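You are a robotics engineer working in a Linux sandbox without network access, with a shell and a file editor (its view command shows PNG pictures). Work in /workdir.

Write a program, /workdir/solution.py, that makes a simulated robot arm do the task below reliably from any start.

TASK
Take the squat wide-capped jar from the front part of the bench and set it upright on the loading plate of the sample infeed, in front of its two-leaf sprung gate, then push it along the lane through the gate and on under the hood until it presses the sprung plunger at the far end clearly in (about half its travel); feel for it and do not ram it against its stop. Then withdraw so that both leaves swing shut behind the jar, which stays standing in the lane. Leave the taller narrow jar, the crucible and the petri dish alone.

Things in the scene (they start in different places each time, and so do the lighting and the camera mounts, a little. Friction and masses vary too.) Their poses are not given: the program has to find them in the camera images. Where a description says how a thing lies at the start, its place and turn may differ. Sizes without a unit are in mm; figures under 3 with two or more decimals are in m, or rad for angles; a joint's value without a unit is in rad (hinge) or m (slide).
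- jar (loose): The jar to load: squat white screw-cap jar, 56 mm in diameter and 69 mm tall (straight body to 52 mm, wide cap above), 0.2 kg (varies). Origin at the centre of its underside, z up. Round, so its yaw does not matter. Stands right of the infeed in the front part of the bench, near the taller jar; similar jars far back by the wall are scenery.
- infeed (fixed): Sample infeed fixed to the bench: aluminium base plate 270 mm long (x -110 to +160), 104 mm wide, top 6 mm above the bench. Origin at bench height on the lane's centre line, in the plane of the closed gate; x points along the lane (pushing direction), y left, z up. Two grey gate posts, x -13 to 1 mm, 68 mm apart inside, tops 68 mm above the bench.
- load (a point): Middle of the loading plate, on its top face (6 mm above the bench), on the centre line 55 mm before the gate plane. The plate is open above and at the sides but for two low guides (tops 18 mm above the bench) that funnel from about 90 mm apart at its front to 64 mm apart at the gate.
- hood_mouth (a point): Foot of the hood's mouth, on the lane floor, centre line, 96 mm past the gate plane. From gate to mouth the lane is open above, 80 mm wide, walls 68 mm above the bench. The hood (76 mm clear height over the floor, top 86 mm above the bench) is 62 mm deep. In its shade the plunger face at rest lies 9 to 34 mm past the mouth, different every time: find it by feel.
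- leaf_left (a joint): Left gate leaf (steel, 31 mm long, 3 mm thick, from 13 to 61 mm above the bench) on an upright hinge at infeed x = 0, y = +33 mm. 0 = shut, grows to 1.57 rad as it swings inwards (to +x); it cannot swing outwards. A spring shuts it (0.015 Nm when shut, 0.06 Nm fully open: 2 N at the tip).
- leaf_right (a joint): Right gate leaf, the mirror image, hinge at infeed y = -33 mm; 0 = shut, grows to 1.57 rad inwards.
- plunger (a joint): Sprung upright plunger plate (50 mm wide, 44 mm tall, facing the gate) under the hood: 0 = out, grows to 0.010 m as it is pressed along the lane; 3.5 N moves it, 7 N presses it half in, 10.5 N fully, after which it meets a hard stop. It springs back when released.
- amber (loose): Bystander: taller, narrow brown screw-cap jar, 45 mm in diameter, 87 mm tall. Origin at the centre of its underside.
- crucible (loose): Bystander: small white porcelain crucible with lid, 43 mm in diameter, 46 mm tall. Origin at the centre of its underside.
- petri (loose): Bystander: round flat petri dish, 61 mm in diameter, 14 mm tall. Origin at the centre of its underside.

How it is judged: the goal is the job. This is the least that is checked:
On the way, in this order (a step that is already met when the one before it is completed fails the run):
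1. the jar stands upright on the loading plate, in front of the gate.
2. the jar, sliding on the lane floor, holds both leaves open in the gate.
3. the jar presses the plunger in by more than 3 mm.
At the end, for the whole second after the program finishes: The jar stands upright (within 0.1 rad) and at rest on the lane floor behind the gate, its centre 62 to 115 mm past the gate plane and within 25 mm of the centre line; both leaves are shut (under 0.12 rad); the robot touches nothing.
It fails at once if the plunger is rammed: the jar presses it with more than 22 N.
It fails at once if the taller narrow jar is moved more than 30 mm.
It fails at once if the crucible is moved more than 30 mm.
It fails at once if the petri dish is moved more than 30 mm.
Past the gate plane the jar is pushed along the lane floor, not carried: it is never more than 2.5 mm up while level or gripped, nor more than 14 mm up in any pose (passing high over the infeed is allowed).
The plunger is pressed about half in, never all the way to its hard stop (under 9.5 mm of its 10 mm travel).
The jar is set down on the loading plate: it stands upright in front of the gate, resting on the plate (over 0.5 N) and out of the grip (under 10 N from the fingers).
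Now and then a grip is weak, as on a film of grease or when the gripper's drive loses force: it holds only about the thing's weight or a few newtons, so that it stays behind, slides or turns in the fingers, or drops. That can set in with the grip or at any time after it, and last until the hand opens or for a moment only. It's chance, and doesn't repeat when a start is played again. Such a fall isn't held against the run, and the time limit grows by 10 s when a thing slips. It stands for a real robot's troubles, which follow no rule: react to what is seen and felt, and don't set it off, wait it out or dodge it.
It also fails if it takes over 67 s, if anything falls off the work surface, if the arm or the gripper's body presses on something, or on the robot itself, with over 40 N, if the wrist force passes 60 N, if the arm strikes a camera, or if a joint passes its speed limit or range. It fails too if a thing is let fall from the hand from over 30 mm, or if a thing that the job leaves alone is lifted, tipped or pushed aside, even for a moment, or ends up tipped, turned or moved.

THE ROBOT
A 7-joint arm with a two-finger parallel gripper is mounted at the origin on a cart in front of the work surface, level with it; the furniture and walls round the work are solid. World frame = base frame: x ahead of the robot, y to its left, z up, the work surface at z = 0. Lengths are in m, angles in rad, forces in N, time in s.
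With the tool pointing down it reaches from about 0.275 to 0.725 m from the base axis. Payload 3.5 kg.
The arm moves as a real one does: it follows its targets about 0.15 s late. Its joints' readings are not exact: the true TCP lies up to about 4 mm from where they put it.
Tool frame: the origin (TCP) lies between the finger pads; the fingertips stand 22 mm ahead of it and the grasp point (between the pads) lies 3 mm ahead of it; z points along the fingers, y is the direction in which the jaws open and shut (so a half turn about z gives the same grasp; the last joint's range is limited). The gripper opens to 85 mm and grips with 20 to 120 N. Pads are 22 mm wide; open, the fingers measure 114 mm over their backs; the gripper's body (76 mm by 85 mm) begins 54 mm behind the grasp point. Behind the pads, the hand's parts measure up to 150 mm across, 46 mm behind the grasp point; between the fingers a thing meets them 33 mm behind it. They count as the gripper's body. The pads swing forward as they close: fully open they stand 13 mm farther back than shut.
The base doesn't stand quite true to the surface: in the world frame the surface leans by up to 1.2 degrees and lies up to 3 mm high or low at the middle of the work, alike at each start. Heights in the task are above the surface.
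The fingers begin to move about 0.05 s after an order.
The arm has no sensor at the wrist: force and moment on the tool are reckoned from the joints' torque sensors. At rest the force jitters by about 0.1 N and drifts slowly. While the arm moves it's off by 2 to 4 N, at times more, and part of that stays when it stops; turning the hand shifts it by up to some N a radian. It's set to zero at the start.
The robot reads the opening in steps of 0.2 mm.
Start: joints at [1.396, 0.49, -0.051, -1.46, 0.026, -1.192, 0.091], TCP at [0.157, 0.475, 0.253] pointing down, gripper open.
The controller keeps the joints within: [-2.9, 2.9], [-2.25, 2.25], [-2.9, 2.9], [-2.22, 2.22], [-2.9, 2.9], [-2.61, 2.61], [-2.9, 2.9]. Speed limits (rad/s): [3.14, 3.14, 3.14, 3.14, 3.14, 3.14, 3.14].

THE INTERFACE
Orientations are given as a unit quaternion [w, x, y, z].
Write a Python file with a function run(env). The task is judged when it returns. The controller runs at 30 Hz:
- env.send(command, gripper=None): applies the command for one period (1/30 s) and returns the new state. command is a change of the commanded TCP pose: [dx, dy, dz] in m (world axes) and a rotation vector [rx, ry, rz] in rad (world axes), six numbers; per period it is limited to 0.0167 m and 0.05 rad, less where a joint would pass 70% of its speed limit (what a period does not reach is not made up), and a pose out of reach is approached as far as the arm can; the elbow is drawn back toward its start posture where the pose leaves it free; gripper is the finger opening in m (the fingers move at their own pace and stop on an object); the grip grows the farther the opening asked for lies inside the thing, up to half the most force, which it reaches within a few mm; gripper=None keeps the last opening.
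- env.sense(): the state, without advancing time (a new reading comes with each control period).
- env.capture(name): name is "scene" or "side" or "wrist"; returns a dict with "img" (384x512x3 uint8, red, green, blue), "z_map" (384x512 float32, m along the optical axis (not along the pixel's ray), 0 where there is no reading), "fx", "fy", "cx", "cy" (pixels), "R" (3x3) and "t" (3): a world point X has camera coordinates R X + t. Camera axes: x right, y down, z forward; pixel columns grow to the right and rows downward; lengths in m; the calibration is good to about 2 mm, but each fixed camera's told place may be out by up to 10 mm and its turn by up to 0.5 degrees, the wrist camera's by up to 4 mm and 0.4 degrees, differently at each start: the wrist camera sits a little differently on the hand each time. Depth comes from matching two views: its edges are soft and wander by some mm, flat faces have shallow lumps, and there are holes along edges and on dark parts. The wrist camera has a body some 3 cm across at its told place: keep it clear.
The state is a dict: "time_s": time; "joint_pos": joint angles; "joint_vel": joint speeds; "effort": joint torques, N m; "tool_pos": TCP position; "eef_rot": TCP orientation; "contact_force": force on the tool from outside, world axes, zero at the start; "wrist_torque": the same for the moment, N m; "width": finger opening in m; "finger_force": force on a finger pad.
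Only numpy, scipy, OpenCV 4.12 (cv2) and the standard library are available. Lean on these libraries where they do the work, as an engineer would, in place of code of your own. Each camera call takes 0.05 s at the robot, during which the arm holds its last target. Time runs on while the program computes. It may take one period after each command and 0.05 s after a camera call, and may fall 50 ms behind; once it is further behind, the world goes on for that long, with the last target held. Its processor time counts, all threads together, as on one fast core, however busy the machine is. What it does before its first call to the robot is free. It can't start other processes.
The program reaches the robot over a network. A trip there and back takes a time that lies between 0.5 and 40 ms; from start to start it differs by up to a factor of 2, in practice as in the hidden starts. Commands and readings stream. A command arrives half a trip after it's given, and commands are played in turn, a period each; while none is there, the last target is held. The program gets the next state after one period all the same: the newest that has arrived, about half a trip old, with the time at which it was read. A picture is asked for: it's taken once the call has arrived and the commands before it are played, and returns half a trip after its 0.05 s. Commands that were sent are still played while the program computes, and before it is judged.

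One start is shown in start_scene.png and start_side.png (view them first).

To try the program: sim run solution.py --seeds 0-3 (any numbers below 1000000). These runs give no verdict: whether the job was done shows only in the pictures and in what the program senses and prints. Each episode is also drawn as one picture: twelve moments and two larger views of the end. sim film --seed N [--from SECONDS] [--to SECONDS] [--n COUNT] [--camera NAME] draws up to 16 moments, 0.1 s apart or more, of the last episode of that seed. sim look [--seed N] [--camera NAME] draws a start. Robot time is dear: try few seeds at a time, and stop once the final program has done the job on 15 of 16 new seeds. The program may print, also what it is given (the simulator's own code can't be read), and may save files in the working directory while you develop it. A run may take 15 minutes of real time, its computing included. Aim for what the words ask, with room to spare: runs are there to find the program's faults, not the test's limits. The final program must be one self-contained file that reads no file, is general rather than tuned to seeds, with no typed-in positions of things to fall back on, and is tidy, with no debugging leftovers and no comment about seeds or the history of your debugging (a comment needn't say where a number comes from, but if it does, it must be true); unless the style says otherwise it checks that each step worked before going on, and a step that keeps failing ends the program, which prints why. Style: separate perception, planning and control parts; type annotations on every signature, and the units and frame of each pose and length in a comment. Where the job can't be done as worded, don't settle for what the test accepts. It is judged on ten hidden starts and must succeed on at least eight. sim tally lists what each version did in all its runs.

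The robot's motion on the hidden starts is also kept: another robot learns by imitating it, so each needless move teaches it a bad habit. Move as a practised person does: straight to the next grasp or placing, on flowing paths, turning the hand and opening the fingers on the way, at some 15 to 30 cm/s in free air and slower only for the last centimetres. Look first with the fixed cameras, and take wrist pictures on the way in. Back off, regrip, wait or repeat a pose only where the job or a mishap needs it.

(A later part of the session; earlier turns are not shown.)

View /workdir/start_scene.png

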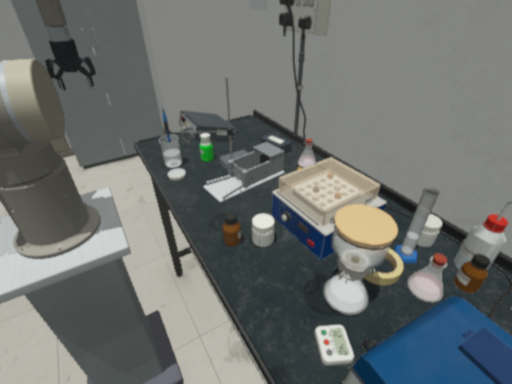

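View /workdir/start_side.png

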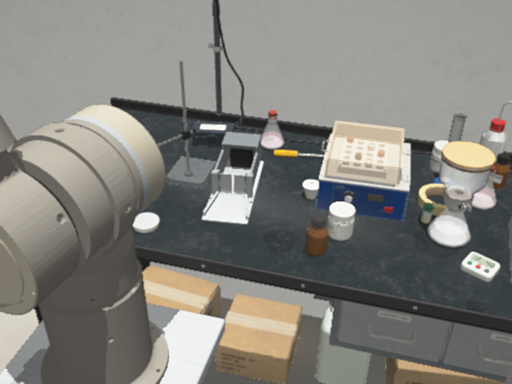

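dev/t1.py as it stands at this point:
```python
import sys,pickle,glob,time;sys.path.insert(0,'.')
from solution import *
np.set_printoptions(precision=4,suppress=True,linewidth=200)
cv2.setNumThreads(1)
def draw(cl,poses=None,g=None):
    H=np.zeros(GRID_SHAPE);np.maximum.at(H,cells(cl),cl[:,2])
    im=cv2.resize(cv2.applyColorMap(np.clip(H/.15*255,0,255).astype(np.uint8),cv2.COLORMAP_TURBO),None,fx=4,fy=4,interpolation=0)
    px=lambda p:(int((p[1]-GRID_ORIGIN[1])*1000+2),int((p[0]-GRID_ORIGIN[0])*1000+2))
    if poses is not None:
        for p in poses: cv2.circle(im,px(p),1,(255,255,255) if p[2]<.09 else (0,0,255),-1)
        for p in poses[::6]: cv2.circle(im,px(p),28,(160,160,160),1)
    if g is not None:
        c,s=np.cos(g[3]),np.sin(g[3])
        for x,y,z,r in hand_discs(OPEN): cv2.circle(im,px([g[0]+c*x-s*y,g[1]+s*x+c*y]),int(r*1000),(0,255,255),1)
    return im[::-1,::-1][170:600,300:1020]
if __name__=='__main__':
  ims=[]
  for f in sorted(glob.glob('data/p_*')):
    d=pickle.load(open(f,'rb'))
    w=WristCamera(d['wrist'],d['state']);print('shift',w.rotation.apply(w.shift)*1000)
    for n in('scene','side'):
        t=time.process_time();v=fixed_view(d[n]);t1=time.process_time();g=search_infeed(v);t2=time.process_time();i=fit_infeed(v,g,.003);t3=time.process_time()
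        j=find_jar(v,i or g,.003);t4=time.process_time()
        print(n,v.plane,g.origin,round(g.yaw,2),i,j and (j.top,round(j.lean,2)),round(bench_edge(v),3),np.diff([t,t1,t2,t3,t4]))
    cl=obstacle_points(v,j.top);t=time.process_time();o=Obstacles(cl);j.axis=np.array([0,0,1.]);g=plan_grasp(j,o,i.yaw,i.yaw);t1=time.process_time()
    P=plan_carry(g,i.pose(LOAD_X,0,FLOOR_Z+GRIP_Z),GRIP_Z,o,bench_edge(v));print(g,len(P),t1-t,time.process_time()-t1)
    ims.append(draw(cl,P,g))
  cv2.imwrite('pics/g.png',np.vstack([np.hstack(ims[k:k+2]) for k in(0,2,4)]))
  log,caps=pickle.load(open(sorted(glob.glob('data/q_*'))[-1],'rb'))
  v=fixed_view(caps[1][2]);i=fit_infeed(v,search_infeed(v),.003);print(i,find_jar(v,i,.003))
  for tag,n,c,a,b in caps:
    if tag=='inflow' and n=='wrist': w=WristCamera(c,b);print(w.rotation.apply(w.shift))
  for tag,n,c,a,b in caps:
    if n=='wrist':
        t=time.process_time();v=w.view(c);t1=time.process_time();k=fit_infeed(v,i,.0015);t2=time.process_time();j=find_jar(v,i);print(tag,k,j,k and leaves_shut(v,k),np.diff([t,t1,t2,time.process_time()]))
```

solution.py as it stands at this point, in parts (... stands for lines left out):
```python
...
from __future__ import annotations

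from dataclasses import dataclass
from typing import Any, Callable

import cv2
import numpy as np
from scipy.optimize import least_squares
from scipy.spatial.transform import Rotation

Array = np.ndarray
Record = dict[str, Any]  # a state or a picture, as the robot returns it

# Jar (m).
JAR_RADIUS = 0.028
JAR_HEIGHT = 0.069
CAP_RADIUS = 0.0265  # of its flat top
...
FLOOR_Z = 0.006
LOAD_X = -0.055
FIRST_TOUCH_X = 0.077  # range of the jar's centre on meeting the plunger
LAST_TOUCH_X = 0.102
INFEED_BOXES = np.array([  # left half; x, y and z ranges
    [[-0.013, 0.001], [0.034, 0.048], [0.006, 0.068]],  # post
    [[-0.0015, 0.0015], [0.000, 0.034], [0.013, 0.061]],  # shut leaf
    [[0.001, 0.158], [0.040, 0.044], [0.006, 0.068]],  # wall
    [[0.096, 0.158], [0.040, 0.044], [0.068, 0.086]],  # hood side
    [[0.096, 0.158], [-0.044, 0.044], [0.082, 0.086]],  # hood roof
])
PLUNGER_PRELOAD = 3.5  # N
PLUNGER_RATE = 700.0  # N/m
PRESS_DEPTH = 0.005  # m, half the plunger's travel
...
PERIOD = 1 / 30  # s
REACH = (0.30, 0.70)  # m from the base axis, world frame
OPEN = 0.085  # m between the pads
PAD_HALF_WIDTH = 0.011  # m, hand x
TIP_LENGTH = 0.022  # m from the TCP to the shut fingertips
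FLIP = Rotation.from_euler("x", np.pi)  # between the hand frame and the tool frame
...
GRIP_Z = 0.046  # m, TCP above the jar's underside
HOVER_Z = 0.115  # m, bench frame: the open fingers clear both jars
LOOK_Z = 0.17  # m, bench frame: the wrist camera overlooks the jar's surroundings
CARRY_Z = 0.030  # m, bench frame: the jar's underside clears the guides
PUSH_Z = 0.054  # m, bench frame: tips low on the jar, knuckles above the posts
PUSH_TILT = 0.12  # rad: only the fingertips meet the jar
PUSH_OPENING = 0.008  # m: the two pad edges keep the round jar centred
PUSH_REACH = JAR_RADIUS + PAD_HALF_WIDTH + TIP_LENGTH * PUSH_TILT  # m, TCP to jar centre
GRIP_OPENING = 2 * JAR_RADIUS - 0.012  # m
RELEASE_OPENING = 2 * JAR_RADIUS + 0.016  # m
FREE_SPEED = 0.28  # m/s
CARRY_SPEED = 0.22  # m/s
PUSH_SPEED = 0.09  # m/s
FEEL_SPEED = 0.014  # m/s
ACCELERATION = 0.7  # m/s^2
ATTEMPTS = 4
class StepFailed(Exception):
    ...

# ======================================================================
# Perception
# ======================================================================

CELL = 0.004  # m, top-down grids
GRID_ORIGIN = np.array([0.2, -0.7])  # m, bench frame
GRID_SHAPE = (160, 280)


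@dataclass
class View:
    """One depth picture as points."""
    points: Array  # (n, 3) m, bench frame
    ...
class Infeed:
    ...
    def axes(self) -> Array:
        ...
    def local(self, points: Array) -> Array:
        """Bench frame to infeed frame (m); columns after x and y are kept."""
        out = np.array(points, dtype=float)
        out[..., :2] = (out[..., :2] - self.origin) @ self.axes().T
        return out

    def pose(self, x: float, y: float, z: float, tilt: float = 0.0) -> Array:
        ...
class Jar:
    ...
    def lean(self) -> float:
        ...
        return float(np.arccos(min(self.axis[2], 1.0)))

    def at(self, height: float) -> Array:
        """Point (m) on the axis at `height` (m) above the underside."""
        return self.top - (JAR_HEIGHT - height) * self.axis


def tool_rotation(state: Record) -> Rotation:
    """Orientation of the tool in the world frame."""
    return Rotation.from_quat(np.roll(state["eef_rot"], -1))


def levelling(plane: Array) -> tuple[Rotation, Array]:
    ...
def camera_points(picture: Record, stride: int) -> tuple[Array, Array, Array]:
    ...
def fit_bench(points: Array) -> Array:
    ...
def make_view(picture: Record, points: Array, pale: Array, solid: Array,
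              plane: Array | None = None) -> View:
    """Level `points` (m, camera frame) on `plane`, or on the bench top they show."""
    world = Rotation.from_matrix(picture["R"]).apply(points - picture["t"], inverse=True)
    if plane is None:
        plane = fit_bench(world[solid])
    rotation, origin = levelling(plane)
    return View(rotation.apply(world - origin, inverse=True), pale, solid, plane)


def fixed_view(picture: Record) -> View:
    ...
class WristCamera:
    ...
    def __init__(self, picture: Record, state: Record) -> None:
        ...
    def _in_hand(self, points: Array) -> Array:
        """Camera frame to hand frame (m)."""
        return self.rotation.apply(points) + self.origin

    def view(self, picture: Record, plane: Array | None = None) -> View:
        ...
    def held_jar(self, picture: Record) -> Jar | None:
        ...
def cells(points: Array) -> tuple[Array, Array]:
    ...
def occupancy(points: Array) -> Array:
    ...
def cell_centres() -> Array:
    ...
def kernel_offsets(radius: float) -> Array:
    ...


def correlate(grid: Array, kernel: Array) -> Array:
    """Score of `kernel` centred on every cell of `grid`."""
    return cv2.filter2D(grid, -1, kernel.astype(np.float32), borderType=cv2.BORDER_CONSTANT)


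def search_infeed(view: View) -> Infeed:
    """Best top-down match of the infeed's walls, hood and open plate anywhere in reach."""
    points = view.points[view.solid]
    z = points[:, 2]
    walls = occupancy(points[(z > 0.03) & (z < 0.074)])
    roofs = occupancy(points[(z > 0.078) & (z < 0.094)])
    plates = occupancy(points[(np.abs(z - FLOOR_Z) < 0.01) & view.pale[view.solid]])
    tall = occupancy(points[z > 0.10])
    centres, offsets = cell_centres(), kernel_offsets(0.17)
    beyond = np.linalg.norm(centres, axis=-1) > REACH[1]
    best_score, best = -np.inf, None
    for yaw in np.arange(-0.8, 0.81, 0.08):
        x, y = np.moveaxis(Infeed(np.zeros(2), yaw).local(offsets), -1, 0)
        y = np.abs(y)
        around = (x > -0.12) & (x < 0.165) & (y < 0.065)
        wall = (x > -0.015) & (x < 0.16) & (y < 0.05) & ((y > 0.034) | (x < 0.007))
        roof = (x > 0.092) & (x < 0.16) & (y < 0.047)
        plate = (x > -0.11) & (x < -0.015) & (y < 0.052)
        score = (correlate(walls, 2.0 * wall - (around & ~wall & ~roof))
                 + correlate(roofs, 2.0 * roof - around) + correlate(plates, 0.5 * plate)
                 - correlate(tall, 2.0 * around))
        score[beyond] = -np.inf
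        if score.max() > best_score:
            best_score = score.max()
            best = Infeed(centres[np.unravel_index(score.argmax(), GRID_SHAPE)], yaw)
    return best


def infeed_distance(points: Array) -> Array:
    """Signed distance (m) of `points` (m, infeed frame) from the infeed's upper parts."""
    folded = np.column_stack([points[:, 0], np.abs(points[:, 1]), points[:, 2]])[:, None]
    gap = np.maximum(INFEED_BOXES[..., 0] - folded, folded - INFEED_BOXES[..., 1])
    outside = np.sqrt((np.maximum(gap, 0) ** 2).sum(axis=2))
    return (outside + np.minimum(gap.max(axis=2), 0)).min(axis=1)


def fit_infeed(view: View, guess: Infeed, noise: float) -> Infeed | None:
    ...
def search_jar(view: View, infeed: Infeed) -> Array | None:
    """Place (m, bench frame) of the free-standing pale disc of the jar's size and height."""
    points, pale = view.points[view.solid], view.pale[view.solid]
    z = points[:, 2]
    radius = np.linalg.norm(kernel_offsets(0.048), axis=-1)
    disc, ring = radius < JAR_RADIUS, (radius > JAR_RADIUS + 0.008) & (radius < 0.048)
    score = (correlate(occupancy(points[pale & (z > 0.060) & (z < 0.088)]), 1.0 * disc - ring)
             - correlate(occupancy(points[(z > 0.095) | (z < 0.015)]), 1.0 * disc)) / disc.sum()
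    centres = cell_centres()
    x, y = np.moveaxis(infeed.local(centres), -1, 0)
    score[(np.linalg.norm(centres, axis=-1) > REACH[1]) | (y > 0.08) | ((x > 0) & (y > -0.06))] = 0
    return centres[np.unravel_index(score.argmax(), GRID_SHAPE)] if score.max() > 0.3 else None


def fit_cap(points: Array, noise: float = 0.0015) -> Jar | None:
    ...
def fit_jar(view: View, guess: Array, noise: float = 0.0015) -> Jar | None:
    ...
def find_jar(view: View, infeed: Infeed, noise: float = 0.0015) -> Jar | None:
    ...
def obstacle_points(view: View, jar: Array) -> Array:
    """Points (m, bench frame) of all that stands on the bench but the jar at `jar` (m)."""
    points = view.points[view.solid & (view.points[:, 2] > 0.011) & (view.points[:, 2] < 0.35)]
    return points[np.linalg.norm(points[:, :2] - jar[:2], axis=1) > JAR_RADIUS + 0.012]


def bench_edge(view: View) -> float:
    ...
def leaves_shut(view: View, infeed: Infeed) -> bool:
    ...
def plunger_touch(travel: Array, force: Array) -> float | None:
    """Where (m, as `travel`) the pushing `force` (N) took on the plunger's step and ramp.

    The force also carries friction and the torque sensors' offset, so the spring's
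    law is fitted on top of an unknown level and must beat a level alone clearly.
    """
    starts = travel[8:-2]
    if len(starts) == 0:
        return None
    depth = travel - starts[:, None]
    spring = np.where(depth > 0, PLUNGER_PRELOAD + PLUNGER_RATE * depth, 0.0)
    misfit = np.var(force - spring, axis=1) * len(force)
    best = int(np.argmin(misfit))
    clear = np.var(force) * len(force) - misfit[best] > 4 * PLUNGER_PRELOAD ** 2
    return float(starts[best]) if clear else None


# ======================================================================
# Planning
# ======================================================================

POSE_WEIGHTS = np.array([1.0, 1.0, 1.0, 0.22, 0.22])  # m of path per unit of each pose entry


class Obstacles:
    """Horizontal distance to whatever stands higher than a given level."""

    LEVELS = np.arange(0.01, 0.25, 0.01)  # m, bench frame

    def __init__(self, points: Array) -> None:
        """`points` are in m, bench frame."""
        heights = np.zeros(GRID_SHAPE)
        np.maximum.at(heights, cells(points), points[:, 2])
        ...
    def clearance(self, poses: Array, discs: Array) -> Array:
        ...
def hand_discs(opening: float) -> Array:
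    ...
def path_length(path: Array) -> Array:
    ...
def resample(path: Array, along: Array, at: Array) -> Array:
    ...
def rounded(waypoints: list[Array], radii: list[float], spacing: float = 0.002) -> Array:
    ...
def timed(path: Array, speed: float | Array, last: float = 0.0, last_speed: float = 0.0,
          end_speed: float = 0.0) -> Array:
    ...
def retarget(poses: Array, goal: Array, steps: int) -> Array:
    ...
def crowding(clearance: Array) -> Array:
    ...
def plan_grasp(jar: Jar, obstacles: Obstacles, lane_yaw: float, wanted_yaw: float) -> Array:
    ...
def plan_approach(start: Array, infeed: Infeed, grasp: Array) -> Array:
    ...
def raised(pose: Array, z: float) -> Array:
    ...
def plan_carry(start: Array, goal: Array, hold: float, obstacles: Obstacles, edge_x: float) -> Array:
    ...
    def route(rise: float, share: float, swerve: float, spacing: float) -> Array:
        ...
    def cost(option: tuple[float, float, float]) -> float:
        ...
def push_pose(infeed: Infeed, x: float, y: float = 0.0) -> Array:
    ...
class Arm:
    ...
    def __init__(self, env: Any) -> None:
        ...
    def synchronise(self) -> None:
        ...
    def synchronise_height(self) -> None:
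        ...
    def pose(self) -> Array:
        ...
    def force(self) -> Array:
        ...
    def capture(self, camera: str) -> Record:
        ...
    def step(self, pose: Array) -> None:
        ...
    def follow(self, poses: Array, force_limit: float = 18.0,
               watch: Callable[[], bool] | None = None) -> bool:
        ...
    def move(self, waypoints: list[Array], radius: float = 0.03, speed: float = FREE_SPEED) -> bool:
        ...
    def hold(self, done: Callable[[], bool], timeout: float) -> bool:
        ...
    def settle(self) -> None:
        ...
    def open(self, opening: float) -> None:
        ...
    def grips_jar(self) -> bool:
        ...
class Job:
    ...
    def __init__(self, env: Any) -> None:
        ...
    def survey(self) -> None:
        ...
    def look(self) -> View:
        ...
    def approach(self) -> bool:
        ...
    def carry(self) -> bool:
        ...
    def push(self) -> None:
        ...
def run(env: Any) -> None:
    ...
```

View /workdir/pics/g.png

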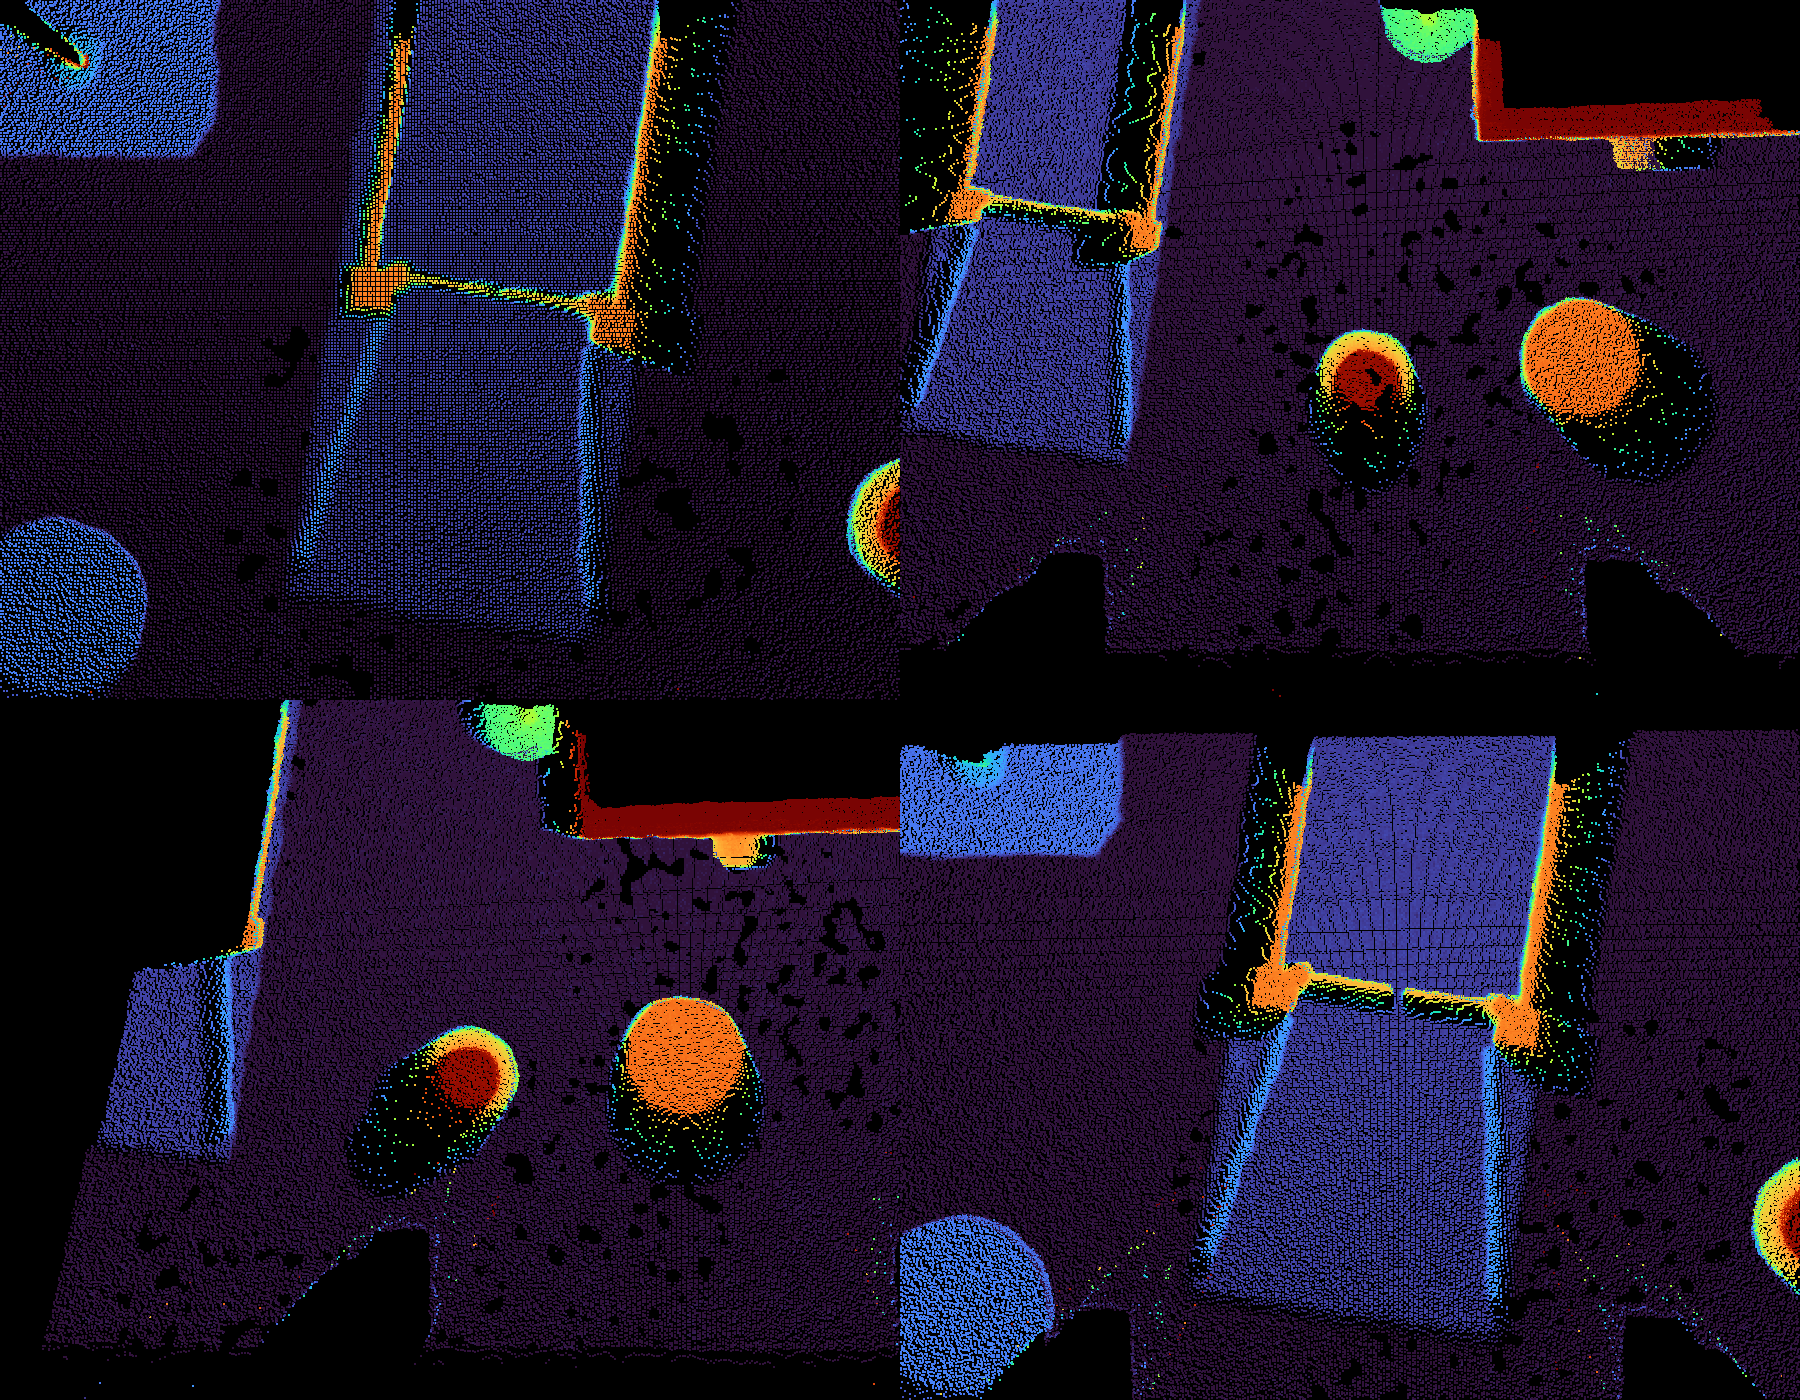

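```bash
cd /workdir; python3 - <<'E'
s=open('solution.py').read()
a=s.index('def search_infeed');b=s.index('def infeed_distance')
s=s[:a]+'''def infeed_template(yaw: float) -> Array:
    """Spectra of the weights that walls, roofs, plates and tall things get at `yaw` (rad)."""
    offsets = -CELL * np.stack(np.meshgrid(*(fft.fftfreq(n, 1 / n) for n in GRID_SHAPE), indexing="ij"), -1)
    x, y = np.moveaxis(Infeed(np.zeros(2), yaw).local(offsets), -1, 0)
    y = np.abs(y)
    around = (x > -0.12) & (x < 0.165) & (y < 0.065)
    wall = (x > -0.015) & (x < 0.16) & (y < 0.05) & ((y > 0.034) | (x < 0.007))
    roof = (x > 0.092) & (x < 0.16) & (y < 0.047)
    plate = (x > -0.11) & (x < -0.015) & (y < 0.052)
    weights = [2.0 * wall - (around & ~wall & ~roof), 2.0 * roof - around, 0.5 * plate, -2.0 * around]
    return fft.rfft2(np.array(weights, np.float32))


INFEED_TEMPLATES = {yaw: infeed_template(yaw) for yaw in np.linspace(-0.8, 0.8, 21)}


def search_infeed(view: View) -> Infeed:
    """Best top-down match of the infeed's walls, hood and open plate anywhere in reach."""
    points, pale = view.points[view.solid], view.pale[view.solid]
    z = points[:, 2]
    kinds = [(z > 0.03) & (z < 0.074), (z > 0.078) & (z < 0.094), pale & (z > -0.004) & (z < 0.016), z > 0.10]
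    spectra = fft.rfft2(np.array([occupancy(points[kind]) for kind in kinds]))
    scores = np.array([fft.irfft2((spectra * template).sum(axis=0)) for template in INFEED_TEMPLATES.values()])
    centres = cell_centres()
    scores[:, np.linalg.norm(centres, axis=-1) > REACH[1]] = -np.inf
    turn, row, col = np.unravel_index(scores.argmax(), scores.shape)
    return Infeed(centres[row, col], list(INFEED_TEMPLATES)[turn])


'''+s[b:]
s=s.replace("from scipy.optimize","from scipy import fft\nfrom scipy.optimize")
s=s.replace("GRID_SHAPE = (160, 280)","GRID_SHAPE = (160, 288)")
open('solution.py','w').write(s)
s=open('dev/t1.py').read()
s=s.replace("    P=plan_carry(g,i.pose(LOAD_X,0,FLOOR_Z+GRIP_Z),GRIP_Z,o,bench_edge(v));print(g,len(P),t1-t,time.process_time()-t1)","""    try: P=plan_carry(g,i.pose(LOAD_X,0,FLOOR_Z+GRIP_Z),GRIP_Z,o,bench_edge(v));print(g,len(P),t1-t,time.process_time()-t1)
    except StepFailed as e: print(e);P=None""").replace("[170:600,300:1020]","[170:600,380:1100]")
open('dev/t1.py','w').write(s)
E
python3 dev/t1.py
```

View /workdir/pics/g.png

```text
shift [3.8401 1.3588 0.    ]
scene [-0.0045  0.0273  0.0057] [ 0.504 -0.06 ] -0.08 Infeed(origin=array([ 0.5079, -0.0567]), yaw=np.float64(-0.14680147365152066)) None 0.288 [0.2077 0.1893 0.1426 0.1133]
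side [0.0047 0.0251 0.0025] [ 0.524 -0.052] -0.16 Infeed(origin=array([ 0.5246, -0.0529]), yaw=np.float64(-0.09925258258124688)) (array([ 0.4654, -0.2806,  0.0667]), 0.08) 0.299 [0.0742 0.1276 0.0958 0.1284]
[ 0.4654 -0.2806  0.0437 -0.7974  0.    ] 68 0.029425840000000036 0.05403947599999981
shift [ 3.2293  2.2208 -0.    ]
scene [-0.0106  0.0267  0.0149] [ 0.492 -0.068] -0.16 Infeed(origin=array([ 0.4968, -0.0668]), yaw=np.float64(-0.15743916547335715)) None 0.29 [0.1443 0.1296 0.1287 0.1135]
side [-0.0054  0.0228 -0.0063] [ 0.492 -0.06 ] -0.16 Infeed(origin=array([ 0.4924, -0.0604]), yaw=np.float64(-0.16118082870822037)) (array([ 0.4168, -0.2979,  0.0661]), 0.13) 0.284 [0.092  0.1421 0.0628 0.16  ]
[ 0.4168 -0.2979  0.0431 -0.423   0.    ] 75 0.019518708000000107 0.04112368199999983
shift [ 2.7066 -1.7751  0.    ]
scene [-0.0039  0.0249  0.0035] [ 0.48  -0.116] 0.16 Infeed(origin=array([ 0.4837, -0.1122]), yaw=np.float64(0.1400320611787872)) (array([ 0.4506, -0.4645,  0.0687]), 0.04) 0.297 [0.1293 0.1403 0.0949 0.1284]
side [-0.0033  0.019  -0.0044] [ 0.48 -0.12] 0.16 Infeed(origin=array([ 0.4816, -0.1166]), yaw=np.float64(0.1391571808470041)) (array([ 0.448 , -0.4697,  0.0659]), 0.14) 0.291 [0.1054 0.1609 0.1122 0.178 ]
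there is no clear way from the jar to the loading plate
shift [0.6061 1.1888 0.    ]
scene [-0.003   0.0162 -0.0047] [ 0.508 -0.08 ] 0.08 Infeed(origin=array([ 0.5127, -0.0737]), yaw=np.float64(0.023564822041231975)) (array([ 0.3994, -0.4791,  0.0691]), 0.04) 0.293 [0.2062 0.1932 0.1597 0.1111]
side [ 0.0043  0.0108 -0.0019] [ 0.516 -0.088] 0.08 Infeed(origin=array([ 0.5178, -0.082 ]), yaw=np.float64(0.017137651918056506)) (array([ 0.3982, -0.4811,  0.0696]), 0.09) 0.292 [0.1124 0.2079 0.143  0.1176]
there is no clear way from the jar to the loading plate
shift [0.3165 1.0668 0.    ]
scene [-0.0091  0.0196  0.01  ] [ 0.516 -0.06 ] -0.08 Infeed(origin=array([ 0.5205, -0.055 ]), yaw=np.float64(-0.13840821792982105)) None 0.287 [0.1138 0.1246 0.1272 0.0966]
side [-0.0003  0.0238 -0.0058] [ 0.524 -0.056] -0.08 Infeed(origin=array([ 0.5286, -0.0567]), yaw=np.float64(-0.0982872466804401)) (array([ 0.433 , -0.2241,  0.0656]), 0.02) 0.288 [0.1073 0.1255 0.0967 0.1295]
[ 0.433  -0.2241  0.0426 -0.0983  0.    ] 55 0.034837763999999716 0.04252877100000063
shift [-2.0145  1.9971 -0.    ]
scene [-0.0068  0.0164  0.0031] [ 0.504 -0.12 ] 0.0 Infeed(origin=array([ 0.506 , -0.1139]), yaw=np.float64(-0.03851881337566645)) (array([ 0.4557, -0.322 ,  0.0691]), 0.02) 0.295 [0.1277 0.1283 0.1122 0.1262]
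side [0.0002 0.0239 0.006 ] [ 0.508 -0.108] -0.08 Infeed(origin=array([ 0.5056, -0.1099]), yaw=np.float64(-0.038495855270145714)) (array([ 0.4518, -0.3189,  0.0669]), 0.09) 0.287 [0.0897 0.1262 0.0982 0.1257]
[ 0.4518 -0.3189  0.0439 -0.7366  0.    ] 66 0.04405781200000014 0.053148646000000355
Infeed(origin=array([ 0.4924, -0.0604]), yaw=np.float64(-0.16118082870822037)) Jar(top=array([ 0.4168, -0.2979,  0.0661]), axis=array([-0.1021,  0.0815,  0.9914]))
[ 0.0032  0.0023 -0.    ]
mv25 Infeed(origin=array([ 0.4963, -0.0604]), yaw=np.float64(-0.16137355608858)) None True [0.0768 0.1277 0.0643]
mv32 Infeed(origin=array([ 0.4975, -0.0615]), yaw=np.float64(-0.149910515789543)) None True [0.0491 0.0989 0.0204]
mv40 Infeed(origin=array([ 0.4979, -0.0612]), yaw=np.float64(-0.15577006098286172)) Jar(top=array([ 0.4285, -0.2998,  0.0693]), axis=array([ 0.0079, -0.0004,  1.    ])) True [0.0166 0.0243 0.0275]
mv55 Infeed(origin=array([ 0.4988, -0.0621]), yaw=np.float64(-0.15553773567580098)) Jar(top=array([ 0.4301, -0.3007,  0.0693]), axis=array([0.0111, 0.001 , 0.9999])) True [0.0166 0.0403 0.0274]
jar Infeed(origin=array([ 0.5001, -0.0633]), yaw=np.float64(-0.15677309948723567)) Jar(top=array([ 0.4317, -0.3019,  0.0695]), axis=array([ 0.0016, -0.0004,  1.    ])) False [0.0171 0.03   0.0296]
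inf Infeed(origin=array([ 0.4969, -0.0615]), yaw=np.float64(-0.15398019239924082)) None True [0.0181 0.0175 0.0213]
inflow Infeed(origin=array([ 0.4966, -0.0625]), yaw=np.float64(-0.15114259308335679)) None True [0.0181 0.0262 0.0136]
closed Infeed(origin=array([ 0.4966, -0.0632]), yaw=np.float64(-0.14858299328447505)) None True [0.011  0.0246 0.0152]
```

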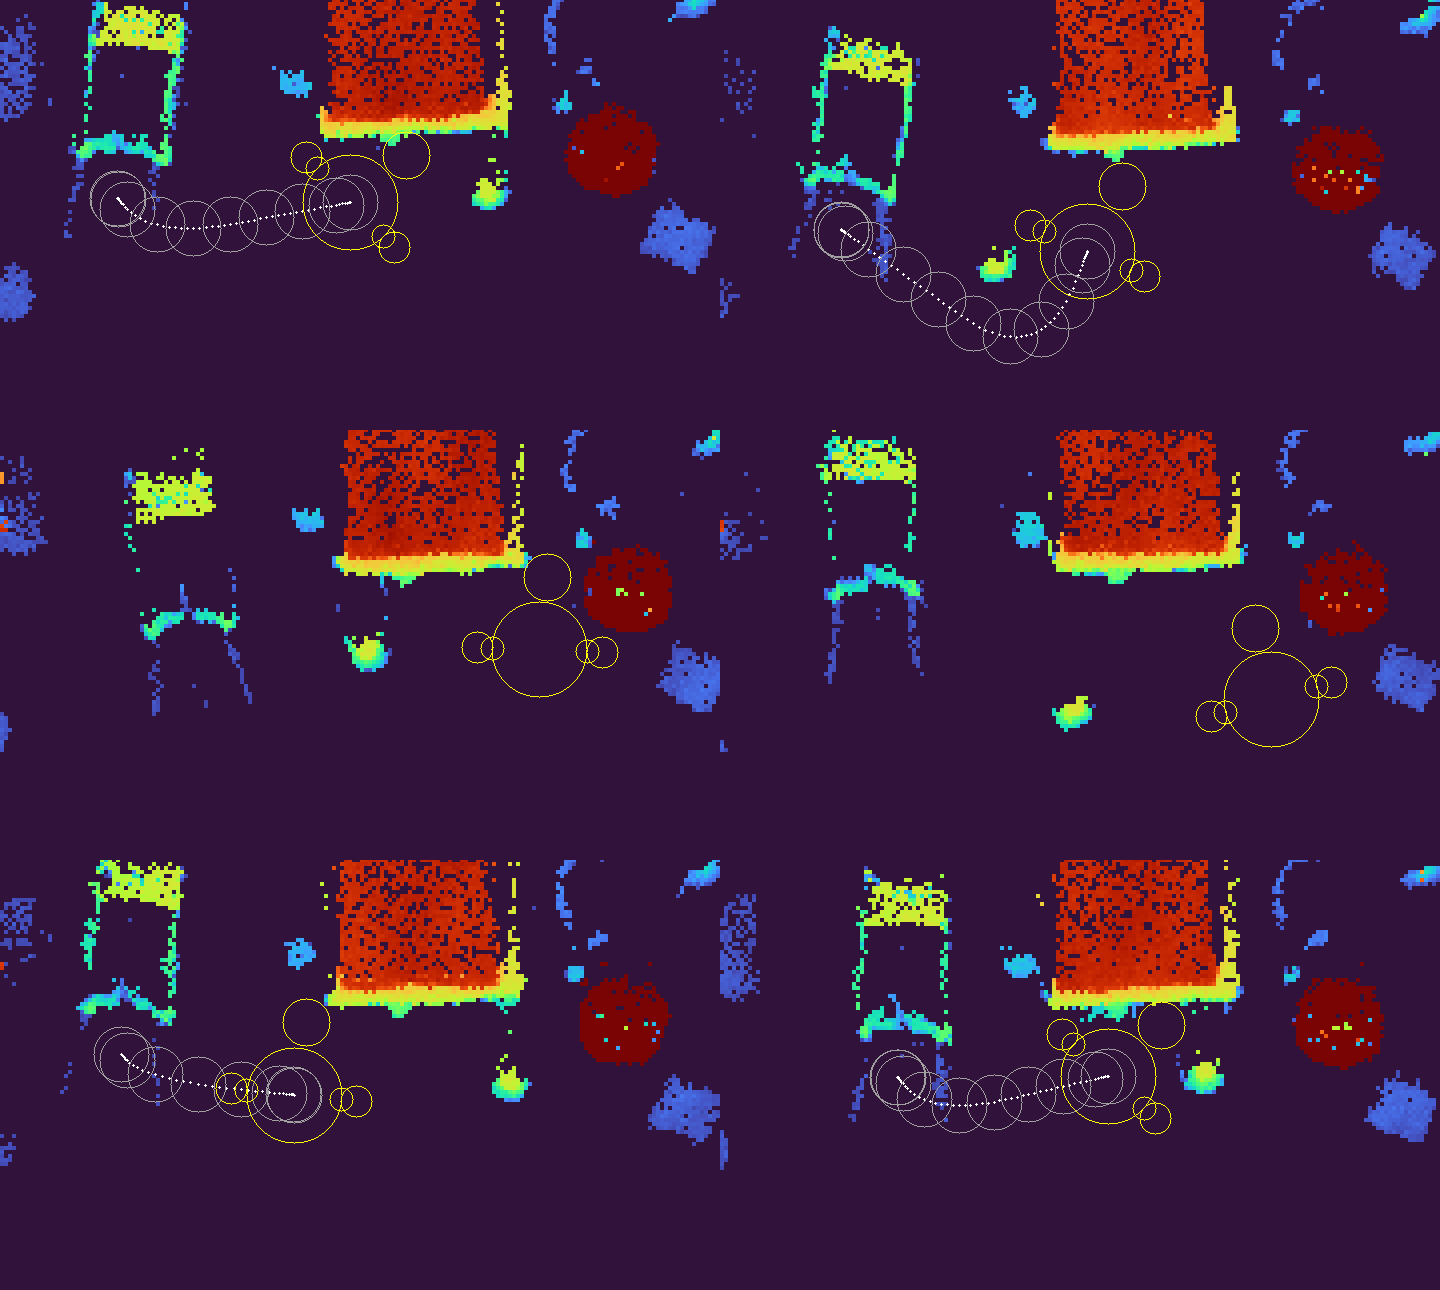

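```bash
cd /workdir; python3 - <<'E'
s=open('solution.py').read()
s=s.replace('''        out = np.array(points, dtype=float)
        out[..., :2] = (out[..., :2] - self.origin) @ self.axes().T
        return out''','''        out = np.array(points, dtype=float)
        out[..., :2] = turned(out[..., :2] - self.origin, self.axes())
        return out''')
s=s.replace('''def tool_rotation(''','''def turned(points: Array, matrix: Array) -> Array:
    """`matrix` applied to each of `points`, on one thread, as all threads' time counts."""
    if points.size == 0:
        return points
    return cv2.transform(points.reshape(-1, 1, points.shape[-1]), matrix).reshape(points.shape)


def tool_rotation(''')
s=s.replace('Rotation.from_matrix(picture["R"]).apply(points - picture["t"], inverse=True)','turned(points - picture["t"], np.transpose(picture["R"]))')
s=s.replace('rotation.apply(world - origin, inverse=True)','turned(world - origin, rotation.as_matrix().T)')
s=s.replace('return self.rotation.apply(points) + self.origin','return turned(points, self.rotation.as_matrix()) + self.origin')
s=s.replace('LEVELS = np.arange(0.01, 0.25, 0.01)  # m, bench frame','LEVELS = np.arange(0.022, 0.25, 0.01)  # m, bench frame; the lowest is above the guides')
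s=s.replace("(view.points[:, 2] > 0.011)","(view.points[:, 2] > 0.02)")
open('solution.py','w').write(s)
E
python3 dev/t1.py | cut -c1-20,100-260; python3 - <<'E'
import sys,pickle,glob
from solution import *
for f in sorted(glob.glob('data/p_*')):
    d=pickle.load(open(f,'rb'))
    for n in('scene','side'):
        v=fixed_view(d[n]);i=fit_infeed(v,search_infeed(v),.003);p=search_jar(v,i)
        points, pale = v.points[v.solid], v.pale[v.solid];z=points[:,2]
        radius = np.linalg.norm(kernel_offsets(0.048), axis=-1)
        disc, ring = radius < JAR_RADIUS, (radius > JAR_RADIUS + 0.008) & (radius < 0.048)
        score = (correlate(occupancy(points[pale & (z > 0.060) & (z < 0.088)]), 1.0 * disc - ring)
             - correlate(occupancy(points[(z > 0.095) | (z < 0.015)]), 1.0 * disc)) / disc.sum()
        out=[]
        for k in range(3):
            r,c=np.unravel_index(score.argmax(),GRID_SHAPE);out.append((cell_centres()[r,c].round(3).tolist(),round(float(score.max()),2)));score[max(r-12,0):r+12,max(c-12,0):c+12]=0
        print(n,p,out)
E
```

```text
shift [3.8401 1.3588
scene [-0.0045  0.02np.float64(-0.14680147369265334)) None 0.288 [0.0654 0.0633 0.0404 0.0421]
side [0.0047 0.0251 loat64(-0.09925258259310318)) (array([ 0.4654, -0.2806,  0.0667]), 0.08) 0.299 [0.0403 0.0388 0.0335 0.0575]
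[ 0.4654 -0.2806  0.
shift [ 3.2293  2.22
scene [-0.0106  0.02np.float64(-0.1574391655157187)) None 0.29 [0.0662 0.0534 0.0476 0.0441]
side [-0.0054  0.022p.float64(-0.1611808287159731)) (array([ 0.4168, -0.2979,  0.0661]), 0.13) 0.284 [0.0454 0.0529 0.0229 0.0493]
[ 0.4168 -0.2979  0.
shift [ 2.7066 -1.77
scene [-0.0039  0.02p.float64(0.14003206121825035)) (array([ 0.4506, -0.4645,  0.0687]), 0.04) 0.297 [0.0522 0.0482 0.0356 0.0567]
side [-0.0033  0.019loat64(0.13915718085878098)) (array([ 0.448 , -0.4697,  0.0659]), 0.14) 0.291 [0.0515 0.0469 0.0278 0.0495]
[ 0.448  -0.4697  0.
shift [0.6061 1.1888
scene [-0.003   0.01p.float64(0.023564822033623978)) (array([ 0.3994, -0.4791,  0.0691]), 0.04) 0.293 [0.047  0.0485 0.0421 0.0504]
side [ 0.0043  0.010.float64(0.017137651915585087)) (array([ 0.3982, -0.4811,  0.0696]), 0.09) 0.292 [0.0578 0.0743 0.0413 0.0544]
[ 0.3982 -0.4811  0.
shift [0.3165 1.0668
scene [-0.0091  0.01np.float64(-0.13840821801305103)) None 0.287 [0.0597 0.0687 0.0533 0.0519]
side [-0.0003  0.023p.float64(-0.09828724660704985)) (array([ 0.433 , -0.2241,  0.0656]), 0.02) 0.288 [0.0612 0.0543 0.0419 0.0557]
[ 0.433  -0.2241  0.
shift [-2.0145  1.99
scene [-0.0068  0.01.float64(-0.03851881337069828)) (array([ 0.4557, -0.322 ,  0.0691]), 0.02) 0.295 [0.0543 0.0588 0.0477 0.0577]
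side [0.0002 0.0239 loat64(-0.038495855325242946)) (array([ 0.4518, -0.3189,  0.0669]), 0.09) 0.287 [0.0527 0.0529 0.037  0.0575]
[ 0.4518 -0.3189  0.
Infeed(origin=array(8, -0.2979,  0.0661]), axis=array([-0.1021,  0.0815,  0.9914]))
[ 0.0032  0.0023 -0.
mv25 Infeed(origin=a 0.031  0.0157]
mv32 Infeed(origin=a8 0.0277 0.0155]
mv40 Infeed(origin=a 0.4285, -0.2998,  0.0693]), axis=array([ 0.0079, -0.0004,  1.    ])) True [0.0179 0.0236 0.0246]
mv55 Infeed(origin=a.4301, -0.3007,  0.0693]), axis=array([0.0111, 0.001 , 0.9999])) True [0.0217 0.0431 0.0336]
jar Infeed(origin=ar0.4317, -0.3019,  0.0695]), axis=array([ 0.0016, -0.0004,  1.    ])) False [0.0206 0.0317 0.0327]
inf Infeed(origin=ar6 0.0206 0.0273]
inflow Infeed(origin186 0.0325 0.0246]
closed Infeed(origin0195 0.0349 0.0175]
scene None [([0.632, -0.084], 0.41), ([0.804, -0.528], 0.29), ([0.456, -0.288], 0.28)]
side [ 0.468 -0.28 ] [([0.468, -0.28], 0.52), ([0.788, -0.068], 0.09), ([0.424, -0.692], 0.05)]
scene None [([0.612, -0.1], 0.48), ([0.808, -0.536], 0.26), ([0.568, -0.028], 0.11)]
side [ 0.424 -0.304] [([0.424, -0.304], 0.5), ([0.776, -0.064], 0.08), ([0.508, -0.284], 0.03)]
scene [ 0.452 -0.46 ] [([0.452, -0.46], 0.75), ([0.608, -0.116], 0.43), ([0.812, -0.532], 0.3)]
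side [ 0.452 -0.472] [([0.452, -0.472], 0.44), ([0.812, -0.54], 0.03), ([0.468, -0.3], 0.01)]
scene [ 0.4   -0.476] [([0.4, -0.476], 0.77), ([0.632, -0.06], 0.44), ([0.808, -0.528], 0.27)]
side [ 0.404 -0.484] [([0.404, -0.484], 0.57), ([0.78, -0.084], 0.08), ([0.772, -0.668], 0.06)]
scene None [([0.64, -0.092], 0.46), ([0.64, -0.044], 0.25), ([0.804, -0.532], 0.22)]
side [ 0.436 -0.22 ] [([0.436, -0.22], 0.49), ([0.788, -0.076], 0.11), ([0.528, -0.448], 0.08)]
scene [ 0.46 -0.32] [([0.46, -0.32], 0.61), ([0.632, -0.14], 0.54), ([0.812, -0.532], 0.23)]
side [ 0.456 -0.316] [([0.456, -0.316], 0.55), ([0.776, -0.08], 0.08), ([0.48, -0.412], 0.03)]
```

```bash
cd /workdir; python3 - <<'E'
s=open('solution.py').read()
s=s.replace('''    score = (correlate(occupancy(points[pale & (z > 0.060) & (z < 0.088)]), 1.0 * disc - ring)
''','''    caps = occupancy(points[pale & (z > 0.060) & (z < 0.088)])
    caps = cv2.morphologyEx(caps, cv2.MORPH_CLOSE, np.ones((3, 3), np.uint8))
    score = (correlate(caps, 1.0 * disc - ring)
''').replace("if score.max() > 0.3 else","if score.max() > 0.25 else")
open('solution.py','w').write(s)
E
cat > dev/wrap.txt <<'E'

import pickle as _pk, time as _tm, traceback as _tb
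_run = run
class _Env:
    def __init__(s, env): s.e=env; s.log=[]; s.caps=[]
    def sense(s): return s.e.sense()
    def send(s,c,g=None):
        g=_hack(s,g)
        st=s.e.send(c,g); s.log.append((st,np.array(c),g)); return st
    def capture(s,n):
        c=s.e.capture(n); s.caps.append((n,c,s.e.sense())); return c
def _hack(s,g): return g
#HACK
def run(env):
    np.set_printoptions(precision=4,suppress=True,linewidth=200)
    e=_Env(env)
    try: _run(e)
    except Exception: print(_tb.format_exc())
    f='/workdir/data/r_%d.pkl'%(_tm.time_ns()//10**6%10**9); print(f, 'end time', env.sense()['time_s'])
    _pk.dump((e.log,e.caps),open(f,'wb'))
E
cat > dev/go.sh <<'E'
#!/bin/bash
cd /workdir; cat solution.py dev/wrap.txt $2 > dev/logged.py; sim run dev/logged.py --seeds $1
E
chmod +x dev/go.sh; dev/go.sh 0-1
```

```text
seed 0: ran (18.1 s, 0.07 s of it while the program computed)
  peaks (forces smoothed over 0.04 s; joint_speed as a share of its limit): {'wrist_N': 55.47, 'joint_speed': 0.26}
  printed:
    [0.0031 0.0022 0.    ] Infeed(origin=array([ 0.4924, -0.0604]), yaw=np.float64(-0.1611808287159731)) Jar(top=array([ 0.4168, -0.2979,  0.0661]), axis=array([0., 0., 1.]))
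    grip 0.053725 [ 0.0011 -0.0001 -0.003  -0.0015  0.0075] Jar(top=array([0.0001, 0.0003, 0.0262]), axis=array([ 0.0261, -0.0004,  0.9997])) Jar(top=array([ 0.4315, -0.3031,  0.0694]), axis=array([ 0.0058, -0.0038,  1.    ]))
    lift Jar(top=array([-0.0003, -0.0001,  0.0261]), axis=array([ 0.0179, -0.0015,  0.9998]))
    over Jar(top=array([-0.0002, -0.0004,  0.0261]), axis=array([ 0.0188, -0.0009,  0.9998]))
    placed Infeed(origin=array([ 0.4966, -0.0606]), yaw=np.float64(-0.16425835714706785)) Infeed(origin=array([ 0.4986, -0.0638]), yaw=np.float64(-0.15404226547222707)) [-0.0511 -0.0005  0.0755] 0.03291897619490954 [ 0.002   0.0001 -0.0025 -0.001   0.0098]
    touch 0.10094581388509632 0.10606666666666703 0.105509132585682
    end (array([0.0978, 0.0046, 0.0756]), 0.016558184570734866) True
    /workdir/data/r_223327016.pkl end time 16.7917
seed 1: ran (9.69 s)
  peaks (forces smoothed over 0.04 s; joint_speed as a share of its limit): {'wrist_N': 14.18, 'joint_speed': 0.42}
  printed:
    [ 0.0027 -0.0018  0.    ] Infeed(origin=array([ 0.4816, -0.1166]), yaw=np.float64(0.13915718085878098)) Jar(top=array([ 0.448 , -0.4697,  0.0659]), axis=array([0., 0., 1.]))
    grip 0.043925 [ 0.0013  0.0003 -0.0029 -0.0014  0.008 ] None Jar(top=array([ 0.4517, -0.4612,  0.0694]), axis=array([0.005, 0.004, 1.   ]))
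    lift None
    over None
    Traceback (most recent call last):
      File "/workdir/dev/logged.py", line 816, in run
        try: _run(e)
             ~~~~^^^
      File "/workdir/dev/logged.py", line 798, in run
        job.carry()
        ~~~~~~~~~^^
      File "/workdir/dev/logged.py", line 752, in carry
        goal[2] = FLOOR_Z + JAR_HEIGHT - held.top[2] - 0.001
                                         ^^^^^^^^
    AttributeError: 'NoneType' object has no attribute 'top'
    
    /workdir/data/r_223292349.pkl end time 8.3833
seed 0 drawn, picture: /workdir/pics/film_9_0.png
seed 1 drawn, picture: /workdir/pics/film_9_1.png
2 run
```

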